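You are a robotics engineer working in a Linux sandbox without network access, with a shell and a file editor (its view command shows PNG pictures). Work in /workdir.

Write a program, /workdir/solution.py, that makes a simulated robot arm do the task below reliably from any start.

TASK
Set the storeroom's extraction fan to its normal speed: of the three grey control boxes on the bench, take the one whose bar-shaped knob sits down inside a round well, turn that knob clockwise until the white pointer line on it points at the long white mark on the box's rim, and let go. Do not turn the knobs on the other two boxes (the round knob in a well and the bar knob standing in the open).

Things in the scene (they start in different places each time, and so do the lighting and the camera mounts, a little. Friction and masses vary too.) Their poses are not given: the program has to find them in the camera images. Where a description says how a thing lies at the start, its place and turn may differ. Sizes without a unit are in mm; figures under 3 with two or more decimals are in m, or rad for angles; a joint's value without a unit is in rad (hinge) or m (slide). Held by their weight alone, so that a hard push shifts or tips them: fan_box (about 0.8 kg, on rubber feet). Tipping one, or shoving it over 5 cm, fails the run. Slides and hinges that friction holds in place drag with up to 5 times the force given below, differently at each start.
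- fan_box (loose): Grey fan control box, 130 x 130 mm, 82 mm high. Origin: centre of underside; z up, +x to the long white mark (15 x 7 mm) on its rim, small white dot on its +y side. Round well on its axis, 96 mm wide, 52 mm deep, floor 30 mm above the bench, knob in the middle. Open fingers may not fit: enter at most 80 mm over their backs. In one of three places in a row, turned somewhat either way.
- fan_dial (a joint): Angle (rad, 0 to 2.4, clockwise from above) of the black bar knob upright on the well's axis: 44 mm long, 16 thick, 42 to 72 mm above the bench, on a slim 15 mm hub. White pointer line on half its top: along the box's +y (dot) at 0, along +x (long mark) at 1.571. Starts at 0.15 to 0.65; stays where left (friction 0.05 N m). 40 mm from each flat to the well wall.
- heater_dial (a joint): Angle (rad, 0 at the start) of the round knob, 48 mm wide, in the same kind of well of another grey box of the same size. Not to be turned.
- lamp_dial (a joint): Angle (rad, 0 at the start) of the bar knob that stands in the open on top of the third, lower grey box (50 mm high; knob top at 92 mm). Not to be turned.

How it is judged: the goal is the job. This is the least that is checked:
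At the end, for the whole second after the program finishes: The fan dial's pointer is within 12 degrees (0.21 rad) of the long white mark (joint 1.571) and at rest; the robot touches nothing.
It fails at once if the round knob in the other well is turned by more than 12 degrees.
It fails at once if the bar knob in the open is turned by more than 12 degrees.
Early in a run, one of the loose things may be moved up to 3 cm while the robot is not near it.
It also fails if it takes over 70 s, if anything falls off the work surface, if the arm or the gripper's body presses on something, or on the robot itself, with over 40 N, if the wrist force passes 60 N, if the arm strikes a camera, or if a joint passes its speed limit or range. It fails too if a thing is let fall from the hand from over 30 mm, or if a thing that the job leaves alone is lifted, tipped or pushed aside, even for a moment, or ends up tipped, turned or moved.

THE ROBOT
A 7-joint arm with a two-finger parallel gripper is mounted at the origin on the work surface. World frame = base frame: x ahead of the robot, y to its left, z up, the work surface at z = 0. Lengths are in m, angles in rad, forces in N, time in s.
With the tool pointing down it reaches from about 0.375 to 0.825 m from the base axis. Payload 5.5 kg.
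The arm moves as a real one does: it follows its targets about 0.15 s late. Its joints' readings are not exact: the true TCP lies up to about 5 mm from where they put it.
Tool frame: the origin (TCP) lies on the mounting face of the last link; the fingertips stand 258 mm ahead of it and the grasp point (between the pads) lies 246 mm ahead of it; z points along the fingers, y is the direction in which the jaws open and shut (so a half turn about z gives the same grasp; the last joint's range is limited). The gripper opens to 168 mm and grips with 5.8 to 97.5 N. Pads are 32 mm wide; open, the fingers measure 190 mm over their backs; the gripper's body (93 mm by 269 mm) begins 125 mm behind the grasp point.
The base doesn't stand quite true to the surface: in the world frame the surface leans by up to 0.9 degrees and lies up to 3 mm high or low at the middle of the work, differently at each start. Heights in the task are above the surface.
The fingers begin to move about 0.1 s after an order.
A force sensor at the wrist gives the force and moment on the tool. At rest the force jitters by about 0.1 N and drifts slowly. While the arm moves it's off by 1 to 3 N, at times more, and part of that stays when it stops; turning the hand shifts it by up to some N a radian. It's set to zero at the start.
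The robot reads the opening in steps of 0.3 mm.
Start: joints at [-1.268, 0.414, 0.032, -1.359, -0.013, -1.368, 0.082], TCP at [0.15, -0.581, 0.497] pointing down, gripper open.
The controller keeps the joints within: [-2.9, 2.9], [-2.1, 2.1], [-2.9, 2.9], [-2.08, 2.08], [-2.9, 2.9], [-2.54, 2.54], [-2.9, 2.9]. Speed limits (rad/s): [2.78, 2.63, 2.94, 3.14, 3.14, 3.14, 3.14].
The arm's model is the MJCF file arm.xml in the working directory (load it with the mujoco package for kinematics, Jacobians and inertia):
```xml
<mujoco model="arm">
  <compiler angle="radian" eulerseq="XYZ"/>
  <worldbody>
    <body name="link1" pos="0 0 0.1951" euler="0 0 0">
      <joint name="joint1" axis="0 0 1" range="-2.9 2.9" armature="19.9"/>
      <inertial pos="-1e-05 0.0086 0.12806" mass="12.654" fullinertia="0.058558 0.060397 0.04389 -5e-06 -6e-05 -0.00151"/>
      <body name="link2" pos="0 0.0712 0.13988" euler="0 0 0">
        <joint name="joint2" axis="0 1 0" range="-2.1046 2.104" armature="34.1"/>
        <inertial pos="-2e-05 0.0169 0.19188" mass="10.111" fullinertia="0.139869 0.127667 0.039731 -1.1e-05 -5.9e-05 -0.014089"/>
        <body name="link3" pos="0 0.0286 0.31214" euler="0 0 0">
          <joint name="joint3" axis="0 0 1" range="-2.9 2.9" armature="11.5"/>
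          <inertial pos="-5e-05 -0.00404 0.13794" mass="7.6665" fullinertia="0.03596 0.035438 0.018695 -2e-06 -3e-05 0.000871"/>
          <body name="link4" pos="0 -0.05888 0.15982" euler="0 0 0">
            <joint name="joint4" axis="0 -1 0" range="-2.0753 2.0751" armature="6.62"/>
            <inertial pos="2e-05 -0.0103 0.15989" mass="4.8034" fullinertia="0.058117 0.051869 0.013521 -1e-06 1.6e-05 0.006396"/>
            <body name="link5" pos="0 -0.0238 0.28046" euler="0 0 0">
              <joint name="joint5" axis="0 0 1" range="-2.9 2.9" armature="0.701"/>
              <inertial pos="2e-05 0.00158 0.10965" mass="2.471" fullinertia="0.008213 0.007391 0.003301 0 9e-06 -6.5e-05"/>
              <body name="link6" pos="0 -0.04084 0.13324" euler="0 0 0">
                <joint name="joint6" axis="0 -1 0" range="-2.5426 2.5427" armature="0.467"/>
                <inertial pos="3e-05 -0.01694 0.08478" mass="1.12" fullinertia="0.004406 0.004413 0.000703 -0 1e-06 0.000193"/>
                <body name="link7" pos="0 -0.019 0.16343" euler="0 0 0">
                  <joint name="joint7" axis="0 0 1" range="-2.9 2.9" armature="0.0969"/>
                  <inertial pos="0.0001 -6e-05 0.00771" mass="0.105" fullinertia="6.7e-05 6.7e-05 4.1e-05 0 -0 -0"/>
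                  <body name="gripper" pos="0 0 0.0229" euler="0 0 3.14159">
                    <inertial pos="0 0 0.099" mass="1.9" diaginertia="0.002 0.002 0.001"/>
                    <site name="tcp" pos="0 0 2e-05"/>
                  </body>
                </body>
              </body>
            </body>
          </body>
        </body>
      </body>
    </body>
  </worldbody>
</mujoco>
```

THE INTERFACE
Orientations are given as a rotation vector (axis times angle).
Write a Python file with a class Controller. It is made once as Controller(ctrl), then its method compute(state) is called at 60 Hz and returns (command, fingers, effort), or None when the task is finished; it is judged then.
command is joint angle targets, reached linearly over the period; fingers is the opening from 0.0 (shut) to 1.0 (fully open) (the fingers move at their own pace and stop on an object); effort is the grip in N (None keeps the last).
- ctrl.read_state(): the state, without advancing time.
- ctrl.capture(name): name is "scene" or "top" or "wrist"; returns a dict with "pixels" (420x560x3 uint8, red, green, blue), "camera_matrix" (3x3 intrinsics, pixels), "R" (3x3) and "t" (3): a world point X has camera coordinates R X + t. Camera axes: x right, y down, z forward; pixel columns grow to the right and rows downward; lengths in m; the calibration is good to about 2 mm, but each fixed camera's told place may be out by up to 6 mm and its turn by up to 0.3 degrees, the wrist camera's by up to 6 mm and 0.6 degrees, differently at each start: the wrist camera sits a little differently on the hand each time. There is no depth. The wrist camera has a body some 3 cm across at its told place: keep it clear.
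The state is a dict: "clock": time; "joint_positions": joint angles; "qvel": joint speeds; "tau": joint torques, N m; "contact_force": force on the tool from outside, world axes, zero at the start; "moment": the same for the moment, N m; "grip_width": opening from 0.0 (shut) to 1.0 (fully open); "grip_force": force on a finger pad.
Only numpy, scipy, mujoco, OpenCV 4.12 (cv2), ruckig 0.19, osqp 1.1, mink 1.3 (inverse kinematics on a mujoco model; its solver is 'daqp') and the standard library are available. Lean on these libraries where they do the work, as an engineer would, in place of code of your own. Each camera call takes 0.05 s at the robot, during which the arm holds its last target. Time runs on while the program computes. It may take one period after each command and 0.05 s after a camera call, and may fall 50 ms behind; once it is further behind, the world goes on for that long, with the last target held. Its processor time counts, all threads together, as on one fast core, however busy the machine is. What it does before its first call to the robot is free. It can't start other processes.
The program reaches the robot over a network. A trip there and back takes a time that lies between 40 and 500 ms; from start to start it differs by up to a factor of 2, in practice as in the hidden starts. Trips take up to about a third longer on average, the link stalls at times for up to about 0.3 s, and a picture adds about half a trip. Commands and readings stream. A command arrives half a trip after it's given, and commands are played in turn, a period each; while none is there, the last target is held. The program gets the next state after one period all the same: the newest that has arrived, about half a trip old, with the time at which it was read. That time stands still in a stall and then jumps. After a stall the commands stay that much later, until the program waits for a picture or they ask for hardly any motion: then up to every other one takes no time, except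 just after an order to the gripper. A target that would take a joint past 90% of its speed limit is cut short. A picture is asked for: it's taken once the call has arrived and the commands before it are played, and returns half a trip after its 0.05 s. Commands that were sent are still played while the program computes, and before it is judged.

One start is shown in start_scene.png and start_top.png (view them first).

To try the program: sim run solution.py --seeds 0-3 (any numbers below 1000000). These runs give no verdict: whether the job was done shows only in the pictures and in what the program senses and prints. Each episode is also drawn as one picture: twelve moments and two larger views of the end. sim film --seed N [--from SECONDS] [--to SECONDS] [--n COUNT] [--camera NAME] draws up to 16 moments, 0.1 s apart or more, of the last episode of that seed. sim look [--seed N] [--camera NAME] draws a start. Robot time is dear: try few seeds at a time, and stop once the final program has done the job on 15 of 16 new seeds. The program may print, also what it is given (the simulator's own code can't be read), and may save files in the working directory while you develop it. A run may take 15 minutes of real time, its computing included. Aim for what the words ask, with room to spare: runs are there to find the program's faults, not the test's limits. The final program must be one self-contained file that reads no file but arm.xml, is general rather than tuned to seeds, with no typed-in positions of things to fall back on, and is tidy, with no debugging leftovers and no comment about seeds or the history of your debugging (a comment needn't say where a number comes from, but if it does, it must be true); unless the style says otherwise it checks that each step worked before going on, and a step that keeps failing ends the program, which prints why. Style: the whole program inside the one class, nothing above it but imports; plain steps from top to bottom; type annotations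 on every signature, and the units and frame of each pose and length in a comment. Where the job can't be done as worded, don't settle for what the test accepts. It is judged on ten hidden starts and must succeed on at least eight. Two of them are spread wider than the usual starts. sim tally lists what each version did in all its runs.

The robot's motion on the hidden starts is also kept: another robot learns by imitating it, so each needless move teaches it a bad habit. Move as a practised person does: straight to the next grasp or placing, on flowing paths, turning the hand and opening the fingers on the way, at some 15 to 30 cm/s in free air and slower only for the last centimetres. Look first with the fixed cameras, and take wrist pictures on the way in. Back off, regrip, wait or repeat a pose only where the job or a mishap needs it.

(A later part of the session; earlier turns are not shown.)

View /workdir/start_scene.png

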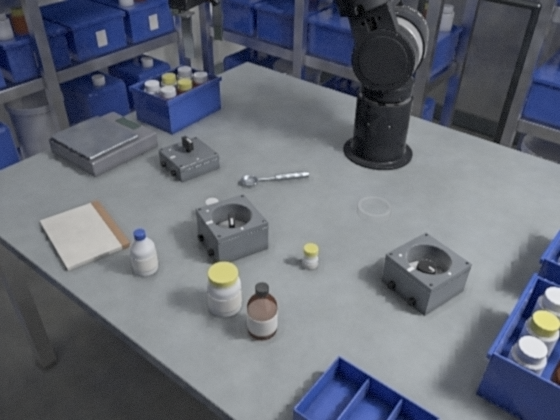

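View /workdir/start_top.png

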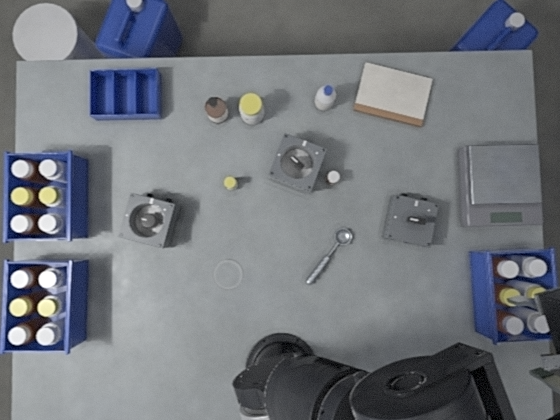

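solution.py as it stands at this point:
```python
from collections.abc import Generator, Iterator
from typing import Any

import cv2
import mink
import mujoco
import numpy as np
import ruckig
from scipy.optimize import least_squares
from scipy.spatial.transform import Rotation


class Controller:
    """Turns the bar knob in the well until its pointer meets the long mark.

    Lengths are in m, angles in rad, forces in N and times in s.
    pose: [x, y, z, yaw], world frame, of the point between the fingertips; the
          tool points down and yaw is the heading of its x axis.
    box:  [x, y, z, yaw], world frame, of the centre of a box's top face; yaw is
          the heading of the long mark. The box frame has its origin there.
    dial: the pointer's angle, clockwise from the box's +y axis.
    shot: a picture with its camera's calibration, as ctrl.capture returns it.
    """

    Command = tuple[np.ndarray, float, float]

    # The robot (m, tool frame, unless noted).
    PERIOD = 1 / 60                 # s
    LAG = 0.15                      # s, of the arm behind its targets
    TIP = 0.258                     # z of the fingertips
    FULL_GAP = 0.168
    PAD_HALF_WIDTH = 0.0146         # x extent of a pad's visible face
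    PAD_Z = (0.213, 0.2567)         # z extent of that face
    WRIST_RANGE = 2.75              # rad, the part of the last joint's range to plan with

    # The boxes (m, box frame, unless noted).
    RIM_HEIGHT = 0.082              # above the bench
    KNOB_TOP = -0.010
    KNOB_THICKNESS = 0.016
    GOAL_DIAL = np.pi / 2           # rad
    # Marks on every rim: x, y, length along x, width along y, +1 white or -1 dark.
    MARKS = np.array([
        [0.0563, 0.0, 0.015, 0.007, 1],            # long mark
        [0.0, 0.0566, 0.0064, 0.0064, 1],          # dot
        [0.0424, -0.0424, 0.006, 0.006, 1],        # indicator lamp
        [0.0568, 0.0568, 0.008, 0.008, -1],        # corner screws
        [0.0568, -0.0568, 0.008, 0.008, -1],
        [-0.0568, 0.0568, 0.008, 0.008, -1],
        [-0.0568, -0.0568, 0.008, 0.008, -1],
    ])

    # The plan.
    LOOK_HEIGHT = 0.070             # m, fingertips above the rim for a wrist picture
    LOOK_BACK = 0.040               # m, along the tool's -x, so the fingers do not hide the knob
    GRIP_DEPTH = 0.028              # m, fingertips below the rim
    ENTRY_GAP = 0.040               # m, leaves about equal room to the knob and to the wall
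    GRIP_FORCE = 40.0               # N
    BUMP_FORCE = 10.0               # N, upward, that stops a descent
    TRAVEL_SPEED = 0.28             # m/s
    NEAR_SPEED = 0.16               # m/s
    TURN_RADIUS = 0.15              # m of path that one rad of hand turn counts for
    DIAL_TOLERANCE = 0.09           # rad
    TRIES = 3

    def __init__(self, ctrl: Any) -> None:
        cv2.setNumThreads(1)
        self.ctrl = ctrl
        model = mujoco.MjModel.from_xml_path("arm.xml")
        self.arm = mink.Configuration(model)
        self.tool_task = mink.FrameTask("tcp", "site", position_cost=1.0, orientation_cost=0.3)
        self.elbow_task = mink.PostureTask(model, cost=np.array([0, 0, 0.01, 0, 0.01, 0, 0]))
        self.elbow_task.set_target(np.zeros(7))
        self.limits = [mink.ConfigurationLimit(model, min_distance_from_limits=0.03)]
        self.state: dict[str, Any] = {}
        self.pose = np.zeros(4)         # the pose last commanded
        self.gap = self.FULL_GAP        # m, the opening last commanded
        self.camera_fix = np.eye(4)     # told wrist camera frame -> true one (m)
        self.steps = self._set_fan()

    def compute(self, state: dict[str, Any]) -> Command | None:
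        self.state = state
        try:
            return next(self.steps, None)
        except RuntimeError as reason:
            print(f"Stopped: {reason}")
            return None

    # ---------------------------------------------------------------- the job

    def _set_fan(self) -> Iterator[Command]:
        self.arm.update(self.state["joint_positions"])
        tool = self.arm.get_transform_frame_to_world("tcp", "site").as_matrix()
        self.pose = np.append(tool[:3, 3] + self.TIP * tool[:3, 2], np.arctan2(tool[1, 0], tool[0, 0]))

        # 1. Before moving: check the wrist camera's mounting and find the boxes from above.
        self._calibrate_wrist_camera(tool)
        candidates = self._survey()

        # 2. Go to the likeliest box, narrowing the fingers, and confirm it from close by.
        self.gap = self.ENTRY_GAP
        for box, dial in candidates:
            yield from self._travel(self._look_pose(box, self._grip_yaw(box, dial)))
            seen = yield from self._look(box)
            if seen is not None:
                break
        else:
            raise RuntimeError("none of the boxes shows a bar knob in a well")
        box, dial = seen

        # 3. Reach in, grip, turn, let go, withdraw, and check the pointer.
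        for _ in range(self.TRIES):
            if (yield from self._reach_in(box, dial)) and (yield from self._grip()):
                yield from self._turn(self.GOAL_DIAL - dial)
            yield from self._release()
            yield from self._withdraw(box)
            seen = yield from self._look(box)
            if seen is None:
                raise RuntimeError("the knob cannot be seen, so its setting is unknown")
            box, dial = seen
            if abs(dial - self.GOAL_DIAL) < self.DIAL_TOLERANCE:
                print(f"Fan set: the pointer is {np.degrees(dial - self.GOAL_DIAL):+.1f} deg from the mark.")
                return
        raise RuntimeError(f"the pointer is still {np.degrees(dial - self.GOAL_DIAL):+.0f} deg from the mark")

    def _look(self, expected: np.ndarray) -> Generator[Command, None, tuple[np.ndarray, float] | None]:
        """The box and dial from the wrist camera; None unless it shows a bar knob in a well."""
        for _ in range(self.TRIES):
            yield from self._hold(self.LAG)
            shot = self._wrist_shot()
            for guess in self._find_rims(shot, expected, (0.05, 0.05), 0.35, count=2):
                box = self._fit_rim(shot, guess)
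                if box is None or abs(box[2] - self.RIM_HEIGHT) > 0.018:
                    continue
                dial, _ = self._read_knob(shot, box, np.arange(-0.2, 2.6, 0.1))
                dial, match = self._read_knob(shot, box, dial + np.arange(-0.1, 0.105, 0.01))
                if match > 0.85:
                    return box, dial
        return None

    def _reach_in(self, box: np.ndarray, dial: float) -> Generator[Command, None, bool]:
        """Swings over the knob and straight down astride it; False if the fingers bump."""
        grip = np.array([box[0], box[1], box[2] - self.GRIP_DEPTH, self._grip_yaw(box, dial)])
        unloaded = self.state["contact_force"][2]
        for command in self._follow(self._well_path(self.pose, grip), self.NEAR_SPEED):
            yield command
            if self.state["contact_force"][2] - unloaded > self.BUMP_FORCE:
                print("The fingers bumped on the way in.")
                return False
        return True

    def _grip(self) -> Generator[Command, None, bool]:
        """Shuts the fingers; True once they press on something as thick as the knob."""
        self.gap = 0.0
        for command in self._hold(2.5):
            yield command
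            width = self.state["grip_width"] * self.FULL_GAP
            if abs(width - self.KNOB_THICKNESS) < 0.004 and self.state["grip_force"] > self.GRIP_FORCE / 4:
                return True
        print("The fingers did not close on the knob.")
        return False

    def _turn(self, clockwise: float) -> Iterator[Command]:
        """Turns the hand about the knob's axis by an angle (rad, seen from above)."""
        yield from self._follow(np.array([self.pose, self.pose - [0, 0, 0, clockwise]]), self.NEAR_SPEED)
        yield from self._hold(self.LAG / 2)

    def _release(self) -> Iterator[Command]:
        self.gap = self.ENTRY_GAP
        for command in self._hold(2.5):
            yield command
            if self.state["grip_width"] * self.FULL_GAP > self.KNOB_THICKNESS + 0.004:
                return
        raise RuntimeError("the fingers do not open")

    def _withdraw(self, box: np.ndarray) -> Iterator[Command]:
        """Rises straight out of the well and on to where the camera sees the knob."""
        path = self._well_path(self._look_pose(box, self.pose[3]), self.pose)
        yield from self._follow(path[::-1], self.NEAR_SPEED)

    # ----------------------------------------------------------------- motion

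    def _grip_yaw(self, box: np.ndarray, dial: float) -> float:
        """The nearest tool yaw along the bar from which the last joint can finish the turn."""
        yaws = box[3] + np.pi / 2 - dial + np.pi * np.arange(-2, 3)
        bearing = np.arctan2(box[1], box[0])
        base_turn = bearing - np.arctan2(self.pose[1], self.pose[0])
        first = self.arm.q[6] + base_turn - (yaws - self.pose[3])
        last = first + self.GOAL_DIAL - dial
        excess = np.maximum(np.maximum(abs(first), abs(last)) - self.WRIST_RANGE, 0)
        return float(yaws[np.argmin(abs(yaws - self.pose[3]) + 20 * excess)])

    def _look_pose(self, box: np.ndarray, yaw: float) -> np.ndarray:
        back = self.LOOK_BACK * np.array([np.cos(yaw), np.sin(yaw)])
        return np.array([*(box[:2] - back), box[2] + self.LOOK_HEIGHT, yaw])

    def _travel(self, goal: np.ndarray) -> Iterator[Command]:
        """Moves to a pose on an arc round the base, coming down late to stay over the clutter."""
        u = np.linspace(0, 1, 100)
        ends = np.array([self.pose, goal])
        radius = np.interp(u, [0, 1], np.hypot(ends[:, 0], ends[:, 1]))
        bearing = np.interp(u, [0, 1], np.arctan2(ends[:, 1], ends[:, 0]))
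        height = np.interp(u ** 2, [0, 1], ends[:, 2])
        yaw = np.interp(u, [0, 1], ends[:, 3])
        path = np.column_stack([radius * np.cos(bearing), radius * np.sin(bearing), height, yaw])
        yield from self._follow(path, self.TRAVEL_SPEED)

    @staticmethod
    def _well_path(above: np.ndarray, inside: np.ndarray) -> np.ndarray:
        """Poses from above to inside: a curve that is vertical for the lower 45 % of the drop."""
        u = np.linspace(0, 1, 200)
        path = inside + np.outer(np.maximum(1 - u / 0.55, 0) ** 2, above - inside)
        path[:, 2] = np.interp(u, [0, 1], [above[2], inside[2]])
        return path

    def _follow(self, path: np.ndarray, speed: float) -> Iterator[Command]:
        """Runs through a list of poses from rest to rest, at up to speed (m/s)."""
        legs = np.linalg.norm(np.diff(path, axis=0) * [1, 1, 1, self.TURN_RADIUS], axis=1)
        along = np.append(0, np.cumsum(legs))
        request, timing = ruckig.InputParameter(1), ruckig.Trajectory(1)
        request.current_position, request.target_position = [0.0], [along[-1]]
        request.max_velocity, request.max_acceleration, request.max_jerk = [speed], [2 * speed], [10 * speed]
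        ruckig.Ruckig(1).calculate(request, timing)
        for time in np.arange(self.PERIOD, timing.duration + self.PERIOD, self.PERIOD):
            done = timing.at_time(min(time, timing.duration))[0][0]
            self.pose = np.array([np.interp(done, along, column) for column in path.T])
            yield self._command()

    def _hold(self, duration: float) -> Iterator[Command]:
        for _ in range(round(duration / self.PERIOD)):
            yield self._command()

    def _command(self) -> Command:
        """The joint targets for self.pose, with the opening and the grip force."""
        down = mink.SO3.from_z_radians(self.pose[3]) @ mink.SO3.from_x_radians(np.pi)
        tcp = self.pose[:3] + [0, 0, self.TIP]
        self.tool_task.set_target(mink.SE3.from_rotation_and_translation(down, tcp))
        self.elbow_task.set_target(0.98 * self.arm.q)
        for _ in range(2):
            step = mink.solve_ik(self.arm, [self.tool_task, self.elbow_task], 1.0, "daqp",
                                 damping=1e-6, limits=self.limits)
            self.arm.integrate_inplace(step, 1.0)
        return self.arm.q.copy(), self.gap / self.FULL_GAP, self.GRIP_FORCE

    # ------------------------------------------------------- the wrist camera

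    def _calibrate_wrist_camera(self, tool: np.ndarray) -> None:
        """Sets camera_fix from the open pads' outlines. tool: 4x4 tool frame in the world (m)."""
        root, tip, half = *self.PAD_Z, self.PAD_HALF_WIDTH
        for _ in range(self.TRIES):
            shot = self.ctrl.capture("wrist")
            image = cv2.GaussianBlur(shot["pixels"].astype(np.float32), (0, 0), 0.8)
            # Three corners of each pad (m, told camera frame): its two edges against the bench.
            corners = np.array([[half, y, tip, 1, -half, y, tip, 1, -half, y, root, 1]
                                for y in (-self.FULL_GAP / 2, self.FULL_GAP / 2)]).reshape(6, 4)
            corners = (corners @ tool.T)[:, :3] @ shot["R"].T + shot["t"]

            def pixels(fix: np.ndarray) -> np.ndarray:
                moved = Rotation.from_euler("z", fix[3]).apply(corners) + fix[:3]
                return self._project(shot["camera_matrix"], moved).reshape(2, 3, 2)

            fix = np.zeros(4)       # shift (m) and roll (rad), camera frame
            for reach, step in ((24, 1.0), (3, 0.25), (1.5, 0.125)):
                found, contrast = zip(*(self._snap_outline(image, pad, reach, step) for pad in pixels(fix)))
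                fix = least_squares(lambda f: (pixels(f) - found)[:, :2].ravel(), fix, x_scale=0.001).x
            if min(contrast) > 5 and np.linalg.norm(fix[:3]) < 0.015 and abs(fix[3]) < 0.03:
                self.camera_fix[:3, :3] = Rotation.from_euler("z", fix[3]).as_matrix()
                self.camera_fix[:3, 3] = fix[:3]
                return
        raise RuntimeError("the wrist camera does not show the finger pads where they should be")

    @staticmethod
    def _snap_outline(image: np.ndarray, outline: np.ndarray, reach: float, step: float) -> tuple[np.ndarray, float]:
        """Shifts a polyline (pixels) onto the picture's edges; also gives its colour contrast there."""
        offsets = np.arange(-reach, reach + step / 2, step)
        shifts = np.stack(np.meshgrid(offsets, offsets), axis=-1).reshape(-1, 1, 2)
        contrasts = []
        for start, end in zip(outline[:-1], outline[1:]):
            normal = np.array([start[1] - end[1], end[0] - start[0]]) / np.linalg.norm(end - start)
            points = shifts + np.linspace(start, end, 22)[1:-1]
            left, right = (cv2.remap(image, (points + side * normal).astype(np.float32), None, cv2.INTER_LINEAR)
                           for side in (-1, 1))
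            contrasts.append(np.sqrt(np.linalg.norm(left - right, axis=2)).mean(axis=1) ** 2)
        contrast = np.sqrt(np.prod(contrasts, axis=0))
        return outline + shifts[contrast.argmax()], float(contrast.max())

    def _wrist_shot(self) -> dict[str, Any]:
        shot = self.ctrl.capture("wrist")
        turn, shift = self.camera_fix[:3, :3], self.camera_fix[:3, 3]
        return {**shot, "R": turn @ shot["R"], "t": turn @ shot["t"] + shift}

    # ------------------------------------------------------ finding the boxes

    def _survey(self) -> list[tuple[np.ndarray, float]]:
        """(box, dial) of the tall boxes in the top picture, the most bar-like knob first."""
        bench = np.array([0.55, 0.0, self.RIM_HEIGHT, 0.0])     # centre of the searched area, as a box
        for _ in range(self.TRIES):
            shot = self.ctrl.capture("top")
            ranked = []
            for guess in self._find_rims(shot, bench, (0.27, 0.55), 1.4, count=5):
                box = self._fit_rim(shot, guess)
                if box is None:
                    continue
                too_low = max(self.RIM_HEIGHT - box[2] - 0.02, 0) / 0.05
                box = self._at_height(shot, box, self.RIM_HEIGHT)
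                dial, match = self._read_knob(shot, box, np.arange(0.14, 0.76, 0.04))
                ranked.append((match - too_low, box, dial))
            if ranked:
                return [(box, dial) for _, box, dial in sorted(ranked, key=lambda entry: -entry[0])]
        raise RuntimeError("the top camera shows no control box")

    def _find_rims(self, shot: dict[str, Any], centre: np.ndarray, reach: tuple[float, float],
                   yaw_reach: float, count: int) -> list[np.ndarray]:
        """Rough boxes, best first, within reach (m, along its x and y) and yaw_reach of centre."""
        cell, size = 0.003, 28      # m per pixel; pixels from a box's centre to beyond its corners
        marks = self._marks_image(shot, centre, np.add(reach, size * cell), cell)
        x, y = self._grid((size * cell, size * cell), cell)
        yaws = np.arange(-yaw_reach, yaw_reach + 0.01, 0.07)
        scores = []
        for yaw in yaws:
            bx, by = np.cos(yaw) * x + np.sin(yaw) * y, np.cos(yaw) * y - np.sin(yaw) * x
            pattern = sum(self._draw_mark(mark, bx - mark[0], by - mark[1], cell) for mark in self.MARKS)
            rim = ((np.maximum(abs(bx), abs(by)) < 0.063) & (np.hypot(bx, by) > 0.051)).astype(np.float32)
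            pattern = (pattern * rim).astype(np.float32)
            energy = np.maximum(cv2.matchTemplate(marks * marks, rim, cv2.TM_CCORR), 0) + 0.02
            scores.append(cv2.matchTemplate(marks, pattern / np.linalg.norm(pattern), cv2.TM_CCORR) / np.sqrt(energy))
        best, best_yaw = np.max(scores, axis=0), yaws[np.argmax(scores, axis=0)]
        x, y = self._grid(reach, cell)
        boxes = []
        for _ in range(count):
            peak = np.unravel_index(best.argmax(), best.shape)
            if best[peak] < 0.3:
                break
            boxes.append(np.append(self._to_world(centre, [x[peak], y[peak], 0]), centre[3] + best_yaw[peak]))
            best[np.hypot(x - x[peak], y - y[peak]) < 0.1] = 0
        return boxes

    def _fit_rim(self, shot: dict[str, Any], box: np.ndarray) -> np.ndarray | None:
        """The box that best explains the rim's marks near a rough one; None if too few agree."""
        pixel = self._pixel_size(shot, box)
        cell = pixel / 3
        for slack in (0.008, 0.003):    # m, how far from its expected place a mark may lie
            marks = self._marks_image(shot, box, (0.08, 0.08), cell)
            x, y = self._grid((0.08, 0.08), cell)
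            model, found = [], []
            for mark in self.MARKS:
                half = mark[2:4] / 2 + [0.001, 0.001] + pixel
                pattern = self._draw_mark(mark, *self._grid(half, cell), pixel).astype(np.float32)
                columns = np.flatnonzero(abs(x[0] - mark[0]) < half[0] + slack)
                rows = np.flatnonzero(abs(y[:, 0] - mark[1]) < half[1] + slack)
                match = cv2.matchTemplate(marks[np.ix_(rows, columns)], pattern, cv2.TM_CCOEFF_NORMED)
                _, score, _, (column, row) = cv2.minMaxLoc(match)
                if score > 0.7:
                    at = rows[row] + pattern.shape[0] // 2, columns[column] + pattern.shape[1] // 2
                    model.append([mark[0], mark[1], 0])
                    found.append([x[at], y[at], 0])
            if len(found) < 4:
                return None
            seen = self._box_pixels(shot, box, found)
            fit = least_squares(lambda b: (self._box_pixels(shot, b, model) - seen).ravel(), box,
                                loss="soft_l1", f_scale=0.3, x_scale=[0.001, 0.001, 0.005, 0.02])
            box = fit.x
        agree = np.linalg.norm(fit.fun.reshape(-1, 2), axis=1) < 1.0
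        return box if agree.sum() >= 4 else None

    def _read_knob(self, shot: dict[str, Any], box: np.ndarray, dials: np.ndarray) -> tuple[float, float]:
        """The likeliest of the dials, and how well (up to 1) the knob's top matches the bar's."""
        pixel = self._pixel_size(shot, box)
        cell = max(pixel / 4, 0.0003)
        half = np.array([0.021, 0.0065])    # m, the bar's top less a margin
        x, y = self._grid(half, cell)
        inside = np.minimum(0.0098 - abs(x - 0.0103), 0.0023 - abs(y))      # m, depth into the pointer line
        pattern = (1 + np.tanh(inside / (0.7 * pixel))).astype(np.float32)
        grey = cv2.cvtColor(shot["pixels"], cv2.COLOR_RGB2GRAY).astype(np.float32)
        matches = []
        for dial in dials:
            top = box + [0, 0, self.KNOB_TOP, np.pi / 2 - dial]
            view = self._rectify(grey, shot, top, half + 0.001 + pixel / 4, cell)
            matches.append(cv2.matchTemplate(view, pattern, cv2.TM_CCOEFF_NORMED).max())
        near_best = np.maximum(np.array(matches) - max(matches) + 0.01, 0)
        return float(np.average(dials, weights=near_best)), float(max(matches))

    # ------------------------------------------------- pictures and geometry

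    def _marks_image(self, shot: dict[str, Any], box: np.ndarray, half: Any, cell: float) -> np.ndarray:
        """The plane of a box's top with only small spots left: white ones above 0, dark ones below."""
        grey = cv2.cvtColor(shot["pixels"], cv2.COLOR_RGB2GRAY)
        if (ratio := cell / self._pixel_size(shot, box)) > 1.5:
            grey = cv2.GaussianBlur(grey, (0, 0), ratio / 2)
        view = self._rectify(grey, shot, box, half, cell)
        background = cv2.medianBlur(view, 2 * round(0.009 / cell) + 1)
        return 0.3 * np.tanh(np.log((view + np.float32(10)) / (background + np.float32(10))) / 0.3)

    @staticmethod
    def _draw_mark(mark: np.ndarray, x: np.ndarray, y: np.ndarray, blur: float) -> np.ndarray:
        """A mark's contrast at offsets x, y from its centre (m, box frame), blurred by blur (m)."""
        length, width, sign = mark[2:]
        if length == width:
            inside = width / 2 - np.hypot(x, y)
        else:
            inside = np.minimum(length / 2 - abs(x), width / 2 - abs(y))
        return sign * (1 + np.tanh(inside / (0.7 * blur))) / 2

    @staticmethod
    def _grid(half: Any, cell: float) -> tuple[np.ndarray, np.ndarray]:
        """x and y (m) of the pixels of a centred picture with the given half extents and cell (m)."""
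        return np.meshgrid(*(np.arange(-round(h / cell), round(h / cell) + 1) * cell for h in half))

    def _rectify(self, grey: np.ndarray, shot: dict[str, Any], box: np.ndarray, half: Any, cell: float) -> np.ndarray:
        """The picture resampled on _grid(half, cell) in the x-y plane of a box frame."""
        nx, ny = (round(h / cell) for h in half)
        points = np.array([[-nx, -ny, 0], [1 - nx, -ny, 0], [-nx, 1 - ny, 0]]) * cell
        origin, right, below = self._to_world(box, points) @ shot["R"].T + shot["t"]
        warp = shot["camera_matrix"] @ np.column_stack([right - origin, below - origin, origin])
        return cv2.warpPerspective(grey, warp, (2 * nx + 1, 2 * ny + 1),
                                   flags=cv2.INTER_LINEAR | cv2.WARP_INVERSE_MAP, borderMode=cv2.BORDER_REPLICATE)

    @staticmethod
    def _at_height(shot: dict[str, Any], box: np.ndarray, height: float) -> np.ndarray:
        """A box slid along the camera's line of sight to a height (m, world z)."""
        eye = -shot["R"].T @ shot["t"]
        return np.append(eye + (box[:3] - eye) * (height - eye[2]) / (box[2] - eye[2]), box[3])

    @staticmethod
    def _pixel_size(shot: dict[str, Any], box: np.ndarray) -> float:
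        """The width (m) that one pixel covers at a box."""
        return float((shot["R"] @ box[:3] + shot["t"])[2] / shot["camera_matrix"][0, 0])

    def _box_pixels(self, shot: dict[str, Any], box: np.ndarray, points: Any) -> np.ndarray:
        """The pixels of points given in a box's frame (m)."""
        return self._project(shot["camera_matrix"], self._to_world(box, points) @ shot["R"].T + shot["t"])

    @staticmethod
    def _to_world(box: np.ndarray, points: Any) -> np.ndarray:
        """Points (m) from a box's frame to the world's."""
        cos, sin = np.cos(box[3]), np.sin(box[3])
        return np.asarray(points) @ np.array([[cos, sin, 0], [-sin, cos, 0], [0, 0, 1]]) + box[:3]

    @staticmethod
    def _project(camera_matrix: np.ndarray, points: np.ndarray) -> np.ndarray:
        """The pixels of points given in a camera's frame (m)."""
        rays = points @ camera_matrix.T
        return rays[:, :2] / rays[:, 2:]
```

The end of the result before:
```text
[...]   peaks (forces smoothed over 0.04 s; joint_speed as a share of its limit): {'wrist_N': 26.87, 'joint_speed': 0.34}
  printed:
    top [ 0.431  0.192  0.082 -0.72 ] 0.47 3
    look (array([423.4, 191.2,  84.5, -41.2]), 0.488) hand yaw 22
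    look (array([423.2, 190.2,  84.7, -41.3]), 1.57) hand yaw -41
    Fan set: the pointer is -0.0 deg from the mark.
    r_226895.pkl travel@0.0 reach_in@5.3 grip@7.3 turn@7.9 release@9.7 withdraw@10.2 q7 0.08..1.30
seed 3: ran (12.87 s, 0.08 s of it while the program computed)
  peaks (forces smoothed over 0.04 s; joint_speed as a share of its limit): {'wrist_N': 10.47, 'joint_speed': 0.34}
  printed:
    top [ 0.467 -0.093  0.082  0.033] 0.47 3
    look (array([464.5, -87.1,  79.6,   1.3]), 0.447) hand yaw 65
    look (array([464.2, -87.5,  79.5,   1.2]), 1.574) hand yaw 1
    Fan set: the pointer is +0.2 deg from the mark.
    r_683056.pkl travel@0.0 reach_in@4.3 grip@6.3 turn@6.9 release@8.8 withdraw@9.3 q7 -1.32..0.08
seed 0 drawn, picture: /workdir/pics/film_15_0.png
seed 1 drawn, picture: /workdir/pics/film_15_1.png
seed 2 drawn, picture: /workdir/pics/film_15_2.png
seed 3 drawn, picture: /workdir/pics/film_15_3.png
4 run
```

```bash
cd /workdir; cat > dev/lg.py <<'E'
import sys,pickle,numpy as np,mujoco
np.set_printoptions(precision=1,suppress=True,linewidth=170,formatter={'float':'{:6.1f}'.format})
m=mujoco.MjModel.from_xml_path('arm.xml'); dd=mujoco.MjData(m)
def fk(q):
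    dd.qpos[:]=q; mujoco.mj_kinematics(m,dd);return dd.site_xmat[0].reshape(3,3).copy(),dd.site_xpos[0].copy()
for f in sys.argv[2:]:
    d=pickle.load(open(f'data/r_{f}.pkl','rb'));ev={n:i for n,t,i in d['ev']};b=d['looks'][0][0];print(f,ev)
    f0=d['log'][ev['grip']][0]['contact_force']
    for i in range(ev['grip']-10,ev['withdraw']+50,int(sys.argv[1])):
        st=d['log'][i][0];R,p=fk(st['joint_positions']);tip=p+R[:,2]*.258
        print(i,'%.2f'%st['clock'],(tip-b[:3])*1e3,'yaw %4.0f'%np.degrees(np.arctan2(R[1,0],R[0,0])),'Ftool',R.T@st['contact_force'],'M*10',R.T@st['moment']*10,'w %.1f gf %.1f'%(st['grip_width']*168,st['grip_force']))
E
python dev/lg.py 6 777748 226895
```

View /workdir/pics/film_15_0.png

```text
777748 {'travel': 0, 'reach_in': 170, 'grip': 255, 'turn': 290, 'release': 416, 'withdraw': 445}
245 5.59 [  -0.6   -0.5   14.3] yaw -100 Ftool [   0.9   -2.1   -0.5] M*10 [   0.9    0.9   -0.0] w 40.1 gf 0.0
251 5.69 [  -1.4   -0.9   -0.0] yaw -100 Ftool [   0.6   -3.2   -0.4] M*10 [   1.0    0.4    0.0] w 40.1 gf 0.0
257 5.79 [  -1.7   -0.8  -11.8] yaw -100 Ftool [   1.3   -3.3    0.2] M*10 [   0.9    0.2   -0.0] w 40.1 gf 0.0
263 5.89 [  -1.4   -0.9  -20.1] yaw -100 Ftool [   1.3   -3.1    0.2] M*10 [   1.1    0.2   -0.0] w 40.1 gf 0.0
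269 5.99 [  -1.1   -1.0  -25.0] yaw -100 Ftool [   0.1   -3.3    0.4] M*10 [   1.0    0.2   -0.1] w 40.1 gf 0.0
275 6.09 [  -0.7   -1.1  -27.1] yaw -100 Ftool [   0.4   -3.1    0.5] M*10 [   0.9    0.2   -0.0] w 40.1 gf 0.0
281 6.19 [  -0.3   -1.2  -27.4] yaw -100 Ftool [   0.7   -3.0    0.2] M*10 [   1.1    0.3   -0.1] w 39.8 gf 0.0
287 6.29 [  -0.1   -1.2  -27.5] yaw -100 Ftool [   0.9   -2.9    0.1] M*10 [   1.0    0.3    0.0] w 24.7 gf 0.0
293 6.39 [   0.1   -0.9  -27.5] yaw -100 Ftool [   4.6   -2.2   -1.1] M*10 [  -2.3   11.7    0.1] w 16.0 gf 40.0
299 6.49 [   0.2   -0.6  -27.5] yaw -100 Ftool [   4.6   -2.0   -1.2] M*10 [  -2.8   12.1    0.4] w 16.0 gf 40.0
305 6.59 [   0.3   -0.6  -27.5] yaw -100 Ftool [   7.8   -1.8   -9.1] M*10 [  -3.3   21.6    0.8] w 16.0 gf 40.0
311 6.69 [   0.3   -0.5  -27.5] yaw -100 Ftool [   8.2   -1.7  -10.5] M*10 [  -3.2   22.7    0.7] w 16.0 gf 40.0
317 6.79 [   0.3   -0.5  -27.6] yaw -100 Ftool [   8.2   -1.8  -10.5] M*10 [  -3.2   22.7    0.9] w 16.0 gf 40.0
323 6.89 [   0.3   -0.6  -27.6] yaw -100 Ftool [   8.4   -1.9  -10.8] M*10 [  -3.2   22.6   -0.1] w 16.0 gf 40.0
329 6.99 [   0.3   -0.6  -27.5] yaw -101 Ftool [   8.4   -1.6  -10.9] M*10 [  -4.6   22.9   -0.8] w 16.0 gf 40.0
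335 7.09 [   0.2   -0.5  -27.6] yaw -103 Ftool [   8.3   -0.3  -11.4] M*10 [  -7.3   23.4   -0.9] w 16.0 gf 40.0
341 7.19 [   0.1   -0.6  -27.6] yaw -106 Ftool [   5.2   -0.3  -11.5] M*10 [  -9.5   14.1   -1.0] w 16.0 gf 40.0
347 7.29 [   0.1   -0.6  -27.6] yaw -110 Ftool [   6.0    1.3  -13.0] M*10 [ -14.6   15.6   -1.1] w 16.0 gf 40.0
353 7.39 [  -0.0   -0.5  -27.6] yaw -115 Ftool [   5.8    2.0  -18.3] M*10 [ -18.4   16.8   -1.1] w 16.0 gf 40.1
359 7.49 [  -0.1   -0.5  -27.6] yaw -121 Ftool [   5.9    3.0  -22.2] M*10 [ -23.4   17.9   -1.1] w 16.0 gf 40.1
365 7.59 [  -0.3   -0.5  -27.7] yaw -127 Ftool [   6.1    4.0  -25.6] M*10 [ -29.1   18.9   -1.2] w 16.0 gf 40.1
371 7.69 [  -0.4   -0.3  -27.7] yaw -133 Ftool [   7.1    5.7  -30.3] M*10 [ -34.2   22.6   -1.4] w 16.0 gf 40.1
377 7.79 [  -0.5   -0.2  -27.8] yaw -139 Ftool [   9.2    5.6  -34.4] M*10 [ -36.5   31.3   -1.5] w 16.0 gf 40.2
383 7.89 [  -0.6   -0.1  -27.8] yaw -145 Ftool [   8.7    5.3  -37.1] M*10 [ -37.3   32.1   -1.5] w 16.0 gf 40.2
389 7.99 [  -0.7   -0.0  -27.8] yaw -151 Ftool [  10.2    5.1  -37.2] M*10 [ -38.5   33.8   -1.7] w 16.0 gf 40.2
395 8.09 [  -0.8    0.1  -27.8] yaw -157 Ftool [   9.3    5.6  -38.3] M*10 [ -40.0   35.6   -1.7] w 16.0 gf 40.2
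401 8.19 [  -0.9    0.3  -27.8] yaw -163 Ftool [  10.1    4.7  -39.3] M*10 [ -37.8   40.2   -1.7] w 16.0 gf 40.2
407 8.29 [  -1.0    0.4  -27.8] yaw -169 Ftool [  10.1    3.4  -40.0] M*10 [ -36.9   43.5   -1.8] w 16.0 gf 40.2
413 8.39 [  -1.0    0.5  -27.8] yaw -173 Ftool [  11.1    2.9  -41.7] M*10 [ -35.9   46.2   -1.8] w 16.0 gf 40.2
419 8.49 [  -1.0    0.6  -27.8] yaw -177 Ftool [  11.3    2.7  -42.2] M*10 [ -34.9   48.1   -1.9] w 16.0 gf 40.2
425 8.59 [  -1.0    0.7  -27.8] yaw -179 Ftool [  10.0    1.5  -38.6] M*10 [ -31.3   44.6   -1.9] w 16.0 gf 40.1
431 8.69 [  -1.0    0.7  -27.8] yaw -180 Ftool [  10.4    1.4  -39.3] M*10 [ -31.2   46.0   -1.9] w 16.0 gf 40.1
437 8.80 [  -1.0    0.7  -27.8] yaw  180 Ftool [  10.3    1.5  -39.4] M*10 [ -31.1   46.6   -1.9] w 16.0 gf 40.1
443 8.89 [  -0.6    0.6  -27.9] yaw  179 Ftool [  -7.2  -10.6    0.6] M*10 [   3.7   -4.2   -0.8] w 17.4 gf 0.0
449 8.99 [  -0.2    0.4  -28.0] yaw  179 Ftool [  -5.2  -10.6   -0.3] M*10 [   3.9   -1.7   -0.8] w 33.7 gf 0.0
455 9.09 [  -0.2    0.5  -28.1] yaw  179 Ftool [  -5.0  -10.3   -0.1] M*10 [   3.6   -1.7   -0.8] w 39.3 gf 0.0
461 9.19 [  -0.3    0.4  -28.2] yaw  179 Ftool [  -5.1  -10.5   -0.1] M*10 [   3.6   -1.7   -0.8] w 39.8 gf 0.0
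467 9.30 [  -0.2    0.5  -28.2] yaw  179 Ftool [  -5.2  -10.4   -0.1] M*10 [   3.6   -1.8   -0.8] w 40.1 gf 0.0
473 9.39 [  -0.2    0.5  -28.2] yaw  179 Ftool [  -5.1  -10.2   -0.1] M*10 [   3.6   -1.8   -0.8] w 40.1 gf 0.0
479 9.49 [  -0.2    0.5  -28.2] yaw  179 Ftool [  -5.2  -10.4    0.0] M*10 [   3.6   -1.7   -0.7] w 40.1 gf 0.0
485 9.59 [  -0.9    0.7  -27.9] yaw  179 Ftool [  -6.1  -10.6    0.7] M*10 [   3.7   -2.2   -0.8] w 40.1 gf 0.0
491 9.69 [  -2.5    1.2  -23.6] yaw  179 Ftool [  -5.3  -10.2    1.3] M*10 [   3.5   -1.6   -0.7] w 40.1 gf 0.0
226895 {'travel': 0, 'reach_in': 256, 'grip': 339, 'turn': 376, 'release': 483, 'withdraw': 514}
329 7.12 [   1.3    1.8   19.1] yaw   21 Ftool [   2.2   -2.3   -0.7] M*10 [  -0.2    1.4    0.0] w 40.1 gf 0.0
335 7.22 [   2.0    2.0    4.7] yaw   21 Ftool [   0.2   -2.5    0.2] M*10 [  -0.3    0.1    0.1] w 40.1 gf 0.0
341 7.33 [   1.4    1.6   -7.9] yaw   21 Ftool [  -0.5   -2.8    0.5] M*10 [  -0.4   -0.0    0.1] w 40.1 gf 0.0
347 7.42 [   0.6    1.2  -17.4] yaw   21 Ftool [  -0.6   -1.9    0.9] M*10 [  -0.3   -0.2    0.1] w 40.1 gf 0.0
353 7.53 [   0.2    0.6  -23.5] yaw   21 Ftool [   0.4   -2.5   -0.0] M*10 [  -0.3   -0.1    0.0] w 40.1 gf 0.0
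359 7.62 [   0.2    0.4  -26.3] yaw   21 Ftool [  -0.1   -2.2   -0.0] M*10 [  -0.3   -0.1    0.0] w 40.1 gf 0.0
365 7.72 [   0.4    0.4  -27.2] yaw   21 Ftool [   0.0   -2.5    0.3] M*10 [  -0.3   -0.1    0.0] w 40.1 gf 0.0
371 7.82 [   0.5    0.4  -27.4] yaw   21 Ftool [   0.0   -2.5   -0.0] M*10 [  -0.4   -0.1    0.1] w 31.1 gf 0.0
377 7.92 [   0.5    0.4  -27.4] yaw   21 Ftool [  -0.5   -1.1   -4.7] M*10 [   1.2    0.0   -0.2] w 15.7 gf 40.0
383 8.03 [   0.5    0.4  -27.4] yaw   21 Ftool [  -0.1   -2.4   -4.8] M*10 [  -0.7   -0.5   -0.2] w 15.7 gf 40.0
389 8.12 [   0.5    0.5  -27.4] yaw   21 Ftool [   0.0   -2.5   -4.8] M*10 [  -0.8   -0.5   -0.2] w 15.7 gf 40.0
395 8.22 [   0.5    0.4  -27.5] yaw   21 Ftool [   0.4   -2.7  -11.6] M*10 [   0.2    1.4   -0.2] w 15.7 gf 40.0
401 8.32 [   0.5    0.5  -27.5] yaw   21 Ftool [  -0.1   -2.8  -12.4] M*10 [   0.0   -0.3   -0.3] w 15.7 gf 40.0
407 8.43 [   0.5    0.5  -27.5] yaw   21 Ftool [  -0.0   -2.6  -12.5] M*10 [  -0.0   -0.3   -0.7] w 15.7 gf 40.0
413 8.53 [   0.5    0.5  -27.5] yaw   20 Ftool [   0.0   -2.4  -12.4] M*10 [  -0.4   -0.4   -0.8] w 15.7 gf 40.0
419 8.62 [   0.5    0.5  -27.5] yaw   19 Ftool [  -0.5   -2.1  -12.0] M*10 [  -1.5   -0.6   -0.8] w 15.7 gf 40.0
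425 8.72 [   0.5    0.4  -27.5] yaw   17 Ftool [   0.3   -1.0  -11.8] M*10 [  -4.2   -0.9   -0.9] w 15.7 gf 40.0
431 8.82 [   0.5    0.4  -27.5] yaw   14 Ftool [  -0.7    0.4  -12.5] M*10 [  -8.0   -1.3   -0.8] w 15.7 gf 40.0
437 8.92 [   0.5    0.4  -27.5] yaw   10 Ftool [  -0.8    1.7  -12.4] M*10 [ -12.6   -1.4   -0.8] w 16.0 gf 40.0
443 9.02 [   0.5    0.4  -27.5] yaw    4 Ftool [  -1.1    3.9  -13.0] M*10 [ -18.4   -0.9   -0.8] w 16.0 gf 40.0
449 9.12 [   0.5    0.3  -27.5] yaw   -2 Ftool [   0.7    5.7  -14.4] M*10 [ -21.2    1.2   -0.8] w 16.0 gf 40.0
455 9.22 [   0.4    0.2  -27.5] yaw   -8 Ftool [   0.1    4.2  -15.0] M*10 [ -18.7   -0.8   -0.8] w 16.0 gf 40.0
461 9.32 [   0.5    0.2  -27.5] yaw  -14 Ftool [  -0.4    6.2  -16.4] M*10 [ -23.2   -0.9   -0.7] w 16.0 gf 40.0
467 9.43 [   0.4    0.1  -27.6] yaw  -20 Ftool [   0.9    6.2  -19.9] M*10 [ -24.7    2.5   -0.8] w 16.0 gf 40.0
473 9.53 [   0.4    0.0  -27.6] yaw  -26 Ftool [   1.0    8.7  -19.5] M*10 [ -28.6    2.7   -0.7] w 16.0 gf 40.0
479 9.62 [   0.3   -0.0  -27.6] yaw  -31 Ftool [   1.7    8.8  -21.9] M*10 [ -29.2    4.8   -0.7] w 16.0 gf 40.0
485 9.72 [   0.3   -0.0  -27.6] yaw  -35 Ftool [   2.8    9.4  -23.4] M*10 [ -31.0    6.1   -0.7] w 16.0 gf 40.0
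491 9.82 [   0.3   -0.1  -27.6] yaw  -38 Ftool [   2.8   10.1  -23.5] M*10 [ -32.9    6.5   -0.7] w 16.0 gf 40.0
497 9.93 [   0.3   -0.1  -27.6] yaw  -40 Ftool [   2.6   10.8  -24.0] M*10 [ -34.3    6.8   -0.7] w 16.0 gf 40.0
503 10.03 [   0.3   -0.1  -27.6] yaw  -41 Ftool [   2.3   10.4  -24.4] M*10 [ -34.7    6.9   -0.7] w 16.0 gf 40.0
509 10.12 [   0.3   -0.1  -27.6] yaw  -41 Ftool [   2.8   10.7  -24.2] M*10 [ -34.9    6.8   -0.7] w 16.0 gf 40.0
515 10.22 [   0.1   -0.0  -27.8] yaw  -41 Ftool [  -1.1   -0.7   -0.1] M*10 [  -0.3   -0.7    0.1] w 24.7 gf 0.0
521 10.32 [  -0.0   -0.1  -28.1] yaw  -41 Ftool [  -0.3   -0.8    0.2] M*10 [  -0.3    0.1    0.1] w 37.9 gf 0.0
527 10.43 [  -0.1   -0.1  -28.1] yaw  -41 Ftool [  -0.5   -0.8    0.0] M*10 [  -0.1    0.1    0.1] w 39.8 gf 0.0
533 10.53 [  -0.1   -0.2  -28.1] yaw  -41 Ftool [  -0.5   -0.8    0.2] M*10 [  -0.2    0.1    0.1] w 39.8 gf 0.0
539 10.62 [  -0.1   -0.1  -28.1] yaw  -41 Ftool [  -0.4   -0.9   -0.1] M*10 [  -0.2    0.1    0.0] w 40.1 gf 0.0
545 10.72 [  -0.1   -0.1  -28.1] yaw  -41 Ftool [  -0.4   -0.9    0.0] M*10 [  -0.2    0.1    0.1] w 40.1 gf 0.0
551 10.82 [  -0.1   -0.1  -28.1] yaw  -41 Ftool [  -0.3   -0.8   -0.0] M*10 [  -0.1    0.1    0.1] w 40.1 gf 0.0
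557 10.93 [  -1.7   -1.1  -27.4] yaw  -41 Ftool [  -0.3   -0.5    0.7] M*10 [  -0.4    0.0    0.1] w 40.1 gf 0.0
563 11.03 [  -2.8   -1.7  -21.9] yaw  -41 Ftool [  -0.8   -0.4    0.8] M*10 [  -0.5   -0.0    0.1] w 40.1 gf 0.0
```

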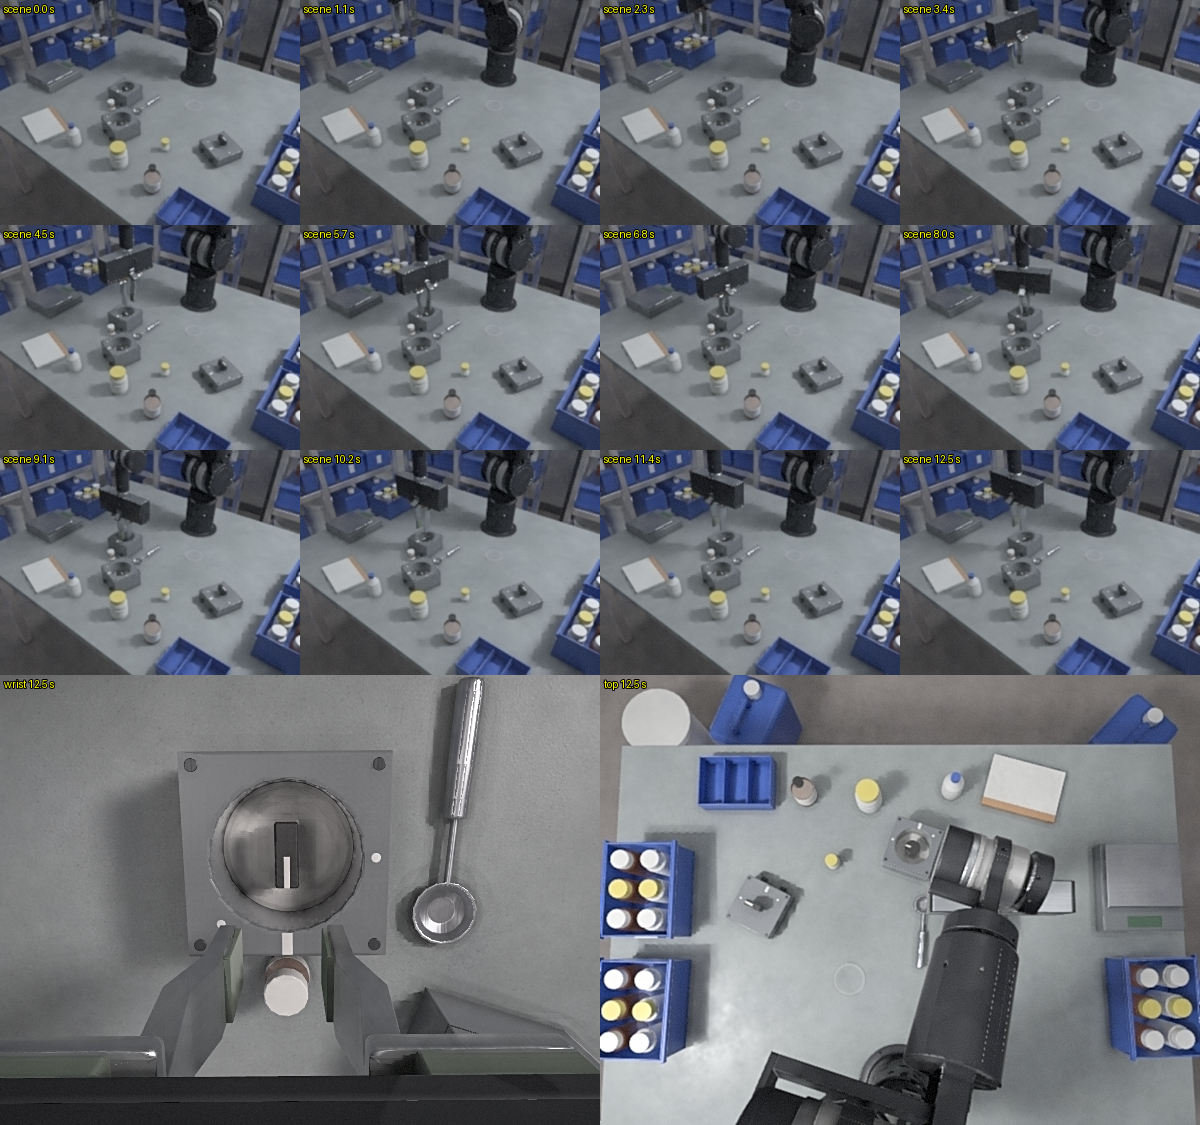

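```bash
cd /workdir; python - <<'E'
s=open('solution.py').read()
def R(a,b):
    global s
    assert s.count(a)==1,a
    s=s.replace(a,b)
R("GRIP_FORCE = 40.0               # N","GRIP_FORCE = 16.0               # N, twice what the stiffest dial needs, yet lets the pads slip")
R("WRIST_RANGE = 2.75 ","WRIST_RANGE = 2.65 ")
R("""        self.arm.update(self.state["joint_positions"])
        tool = self.arm.get_transform_frame_to_world("tcp", "site").as_matrix()
""","""        self.arm.update(self.state["joint_positions"])
        tool = self._measured_tool()
""")
R("""        self.arm = mink.Configuration(model)
""","""        self.arm = mink.Configuration(model)            # as commanded
        self.arm_read = mink.Configuration(model)       # as measured
""")
R("""        grip = np.array([box[0], box[1], box[2] - self.GRIP_DEPTH, self._grip_yaw(box, dial)])
""","""        to_bar = (box[3] - dial - self.pose[3]) % np.pi - np.pi / 2      # least hand turn that lines up
        grip = np.array([box[0], box[1], box[2] - self.GRIP_DEPTH, self.pose[3] + to_bar])
""")
R("""        excess = np.maximum(np.maximum(abs(first), abs(last)) - self.WRIST_RANGE, 0)
        return float(yaws[np.argmin(abs(yaws - self.pose[3]) + 20 * excess)])
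""","""        yaws = yaws[np.maximum(abs(first), abs(last)) < self.WRIST_RANGE]
        return float(yaws[np.argmin(abs(yaws - self.pose[3]))])
""")
R("""seen from above).\"\"\"
""","""seen from above).\"\"\"
        # Keep the height the hand really has, or the stiff arm would lean on the knob.
        self.pose[2] = self._measured_tool()[2, 3] - self.TIP
""")
R("""    def _hold(self""","""    def _measured_tool(self) -> np.ndarray:
        \"\"\"The tool frame in the world (4x4, m), from the newest joint readings.\"\"\"
        self.arm_read.update(self.state["joint_positions"])
        return self.arm_read.get_transform_frame_to_world("tcp", "site").as_matrix()

    def _hold(self""")
R("""self.GRIP_FORCE / 4""","self.GRIP_FORCE / 2")
R("""        self.elbow_task.set_target(np.zeros(7))
""","")
R("""        self.elbow_task.set_target(0.98 * self.arm.q)
""","""        self.elbow_task.set_target(0.98 * self.arm.q)       # eases the elbow upright
""")
open('solution.py','w').write(s)
E
cat solution.py dev/tail.py > dev/logged.py; sim run dev/logged.py --seeds 0,2,4,5 | grep -v drawn;  python dev/lg.py 10 777748
```

```text
seed 0: ran (12.72 s, 0.08 s of it while the program computed)
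  peaks (forces smoothed over 0.04 s; joint_speed as a share of its limit): {'wrist_N': 9.92, 'joint_speed': 0.34}
  printed:
    top [ 0.435 -0.194  0.082 -0.01 ] 0.15 3
    look (array([ 429.7, -192. ,   83.7,   -0.8]), 0.167) hand yaw 81
    look (array([ 430. , -192.4,   84. ,   -1. ]), 1.569) hand yaw -1
    Fan set: the pointer is -0.1 deg from the mark.
    r_777748.pkl travel@0.0 reach_in@4.1 grip@6.0 turn@6.6 release@8.7 withdraw@9.2 q7 -1.82..0.08
seed 2: ran (13.79 s, 0.08 s of it while the program computed)
  peaks (forces smoothed over 0.04 s; joint_speed as a share of its limit): {'wrist_N': 21.85, 'joint_speed': 0.34}
  printed:
    top [ 0.431  0.192  0.082 -0.72 ] 0.47 3
    look (array([423.4, 191.2,  84.5, -41.2]), 0.488) hand yaw 22
    look (array([423.2, 190.2,  84.6, -41.4]), 1.567) hand yaw -41
    Fan set: the pointer is -0.2 deg from the mark.
    r_226895.pkl travel@0.0 reach_in@5.3 grip@7.3 turn@7.9 release@9.7 withdraw@10.2 q7 0.08..1.30
seed 4: ran (15.07 s, 0.1 s of it while the program computed)
  peaks (forces smoothed over 0.04 s; joint_speed as a share of its limit): {'wrist_N': 10.97, 'joint_speed': 0.34}
  printed:
    top [ 0.639  0.193  0.082 -0.114] 0.54 3
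    look (array([638.1, 192.5,  83.8,  -6.3]), 0.544) hand yaw 53
    look (array([638.1, 192.2,  83.7,  -6.3]), 1.569) hand yaw -6
    Fan set: the pointer is -0.1 deg from the mark.
    r_501964.pkl travel@0.0 reach_in@5.9 grip@8.1 turn@8.8 release@10.6 withdraw@11.2 q7 -0.60..0.48
seed 5: ran (12.27 s, 0.09 s of it while the program computed)
  peaks (forces smoothed over 0.04 s; joint_speed as a share of its limit): {'wrist_N': 14.25, 'joint_speed': 0.34}
  printed:
    top [ 0.546 -0.301  0.082  0.253] 0.62 3
    look (array([ 547.8, -299.9,   78.4,   14.4]), 0.641) hand yaw -111
    look (array([ 548.7, -300.1,   77.9,   14.1]), 1.558) hand yaw -166
    Fan set: the pointer is -0.7 deg from the mark.
    r_290300.pkl travel@0.0 reach_in@3.9 grip@5.9 turn@6.5 release@8.2 withdraw@8.7 q7 0.08..2.49
4 run
777748 {'travel': 0, 'reach_in': 185, 'grip': 270, 'turn': 305, 'release': 430, 'withdraw': 459}
260 5.84 [   1.3   -0.1   18.0] yaw   80 Ftool [ -13.7   -2.7    0.4] M*10 [   1.3   -4.0   -1.3] w 40.1 gf 0.0
270 6.01 [   0.4    1.1   -5.2] yaw   80 Ftool [ -13.4   -3.3    0.1] M*10 [   1.3   -4.7   -1.3] w 40.1 gf 0.0
280 6.17 [   0.2    1.1  -20.6] yaw   80 Ftool [ -14.0   -3.5   -0.1] M*10 [   1.1   -4.8   -1.4] w 40.1 gf 0.0
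290 6.34 [   0.4    1.1  -26.8] yaw   80 Ftool [ -13.7   -3.3    0.3] M*10 [   1.1   -4.6   -1.3] w 40.1 gf 0.0
300 6.51 [   1.0    1.0  -27.3] yaw   80 Ftool [ -13.9   -3.4   -0.0] M*10 [   1.2   -4.8   -1.3] w 31.1 gf 0.0
310 6.67 [   0.7    0.7  -27.4] yaw   80 Ftool [  -9.3   -1.8   -7.1] M*10 [  -2.3    7.8   -2.2] w 16.0 gf 16.0
320 6.84 [   0.7    0.7  -27.5] yaw   80 Ftool [  -8.3   -2.7   -8.3] M*10 [  -0.0   10.7   -2.2] w 16.0 gf 16.0
330 7.01 [   0.8    0.7  -27.4] yaw   80 Ftool [  -8.4   -2.6   -8.4] M*10 [  -0.0   10.7   -2.2] w 16.0 gf 16.0
340 7.17 [   0.7    0.7  -27.5] yaw   79 Ftool [  -8.2   -2.6   -8.4] M*10 [  -0.4   10.6   -2.3] w 16.0 gf 16.0
350 7.34 [   0.7    0.7  -27.5] yaw   77 Ftool [  -8.7   -0.9   -8.0] M*10 [  -2.2   10.2   -2.3] w 16.0 gf 16.0
360 7.51 [   0.8    0.7  -27.5] yaw   71 Ftool [  -8.3    0.5   -7.0] M*10 [  -6.9    9.8   -2.3] w 16.0 gf 16.0
370 7.67 [   0.9    0.7  -27.5] yaw   63 Ftool [  -8.8    1.8   -6.3] M*10 [  -8.6    8.9   -2.3] w 16.0 gf 16.0
380 7.84 [   1.0    0.6  -27.4] yaw   53 Ftool [  -8.4    4.0   -6.2] M*10 [  -9.6    6.6   -2.2] w 16.0 gf 16.0
390 8.01 [   1.2    0.5  -27.5] yaw   43 Ftool [  -9.7    6.1   -5.2] M*10 [ -12.8    2.9   -2.1] w 16.0 gf 16.0
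400 8.18 [   1.2    0.4  -27.5] yaw   33 Ftool [  -9.6    6.6   -5.4] M*10 [ -14.6    0.0   -2.1] w 16.0 gf 16.0
410 8.34 [   1.2    0.3  -27.4] yaw   23 Ftool [  -7.0    8.6   -5.8] M*10 [ -15.0    4.7   -1.9] w 16.0 gf 16.0
420 8.51 [   1.2    0.3  -27.4] yaw   13 Ftool [  -5.6    7.6   -5.3] M*10 [ -14.5    4.1   -1.6] w 16.0 gf 16.0
430 8.68 [   1.1    0.2  -27.4] yaw    5 Ftool [  -3.6    8.4   -4.1] M*10 [ -12.3    7.6   -1.6] w 16.0 gf 16.0
440 8.84 [   1.1    0.2  -27.4] yaw    1 Ftool [  -4.1    8.8   -4.3] M*10 [ -14.5    5.6   -1.5] w 16.0 gf 16.0
450 9.01 [   1.0    0.2  -27.5] yaw   -1 Ftool [  -4.1    8.6   -4.6] M*10 [ -13.3    4.7   -1.4] w 16.0 gf 16.0
460 9.18 [   0.9    0.2  -27.5] yaw   -1 Ftool [  -7.9    4.2    0.3] M*10 [  -1.6   -2.7   -0.6] w 25.0 gf 0.0
470 9.34 [   0.9    0.2  -27.5] yaw   -1 Ftool [  -7.9    3.9   -0.0] M*10 [  -1.4   -2.8   -0.7] w 39.6 gf 0.0
480 9.51 [   0.8   -0.0  -27.5] yaw   -1 Ftool [  -7.9    4.0    0.1] M*10 [  -1.5   -2.8   -0.6] w 40.1 gf 0.0
490 9.68 [   0.3    0.1  -27.5] yaw   -1 Ftool [  -7.7    4.5   -0.3] M*10 [  -1.5   -2.6   -0.6] w 40.1 gf 0.0
500 9.84 [  -3.2    1.3  -27.0] yaw   -1 Ftool [  -8.2    3.8    0.9] M*10 [  -1.2   -3.1   -0.6] w 40.1 gf 0.0
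```

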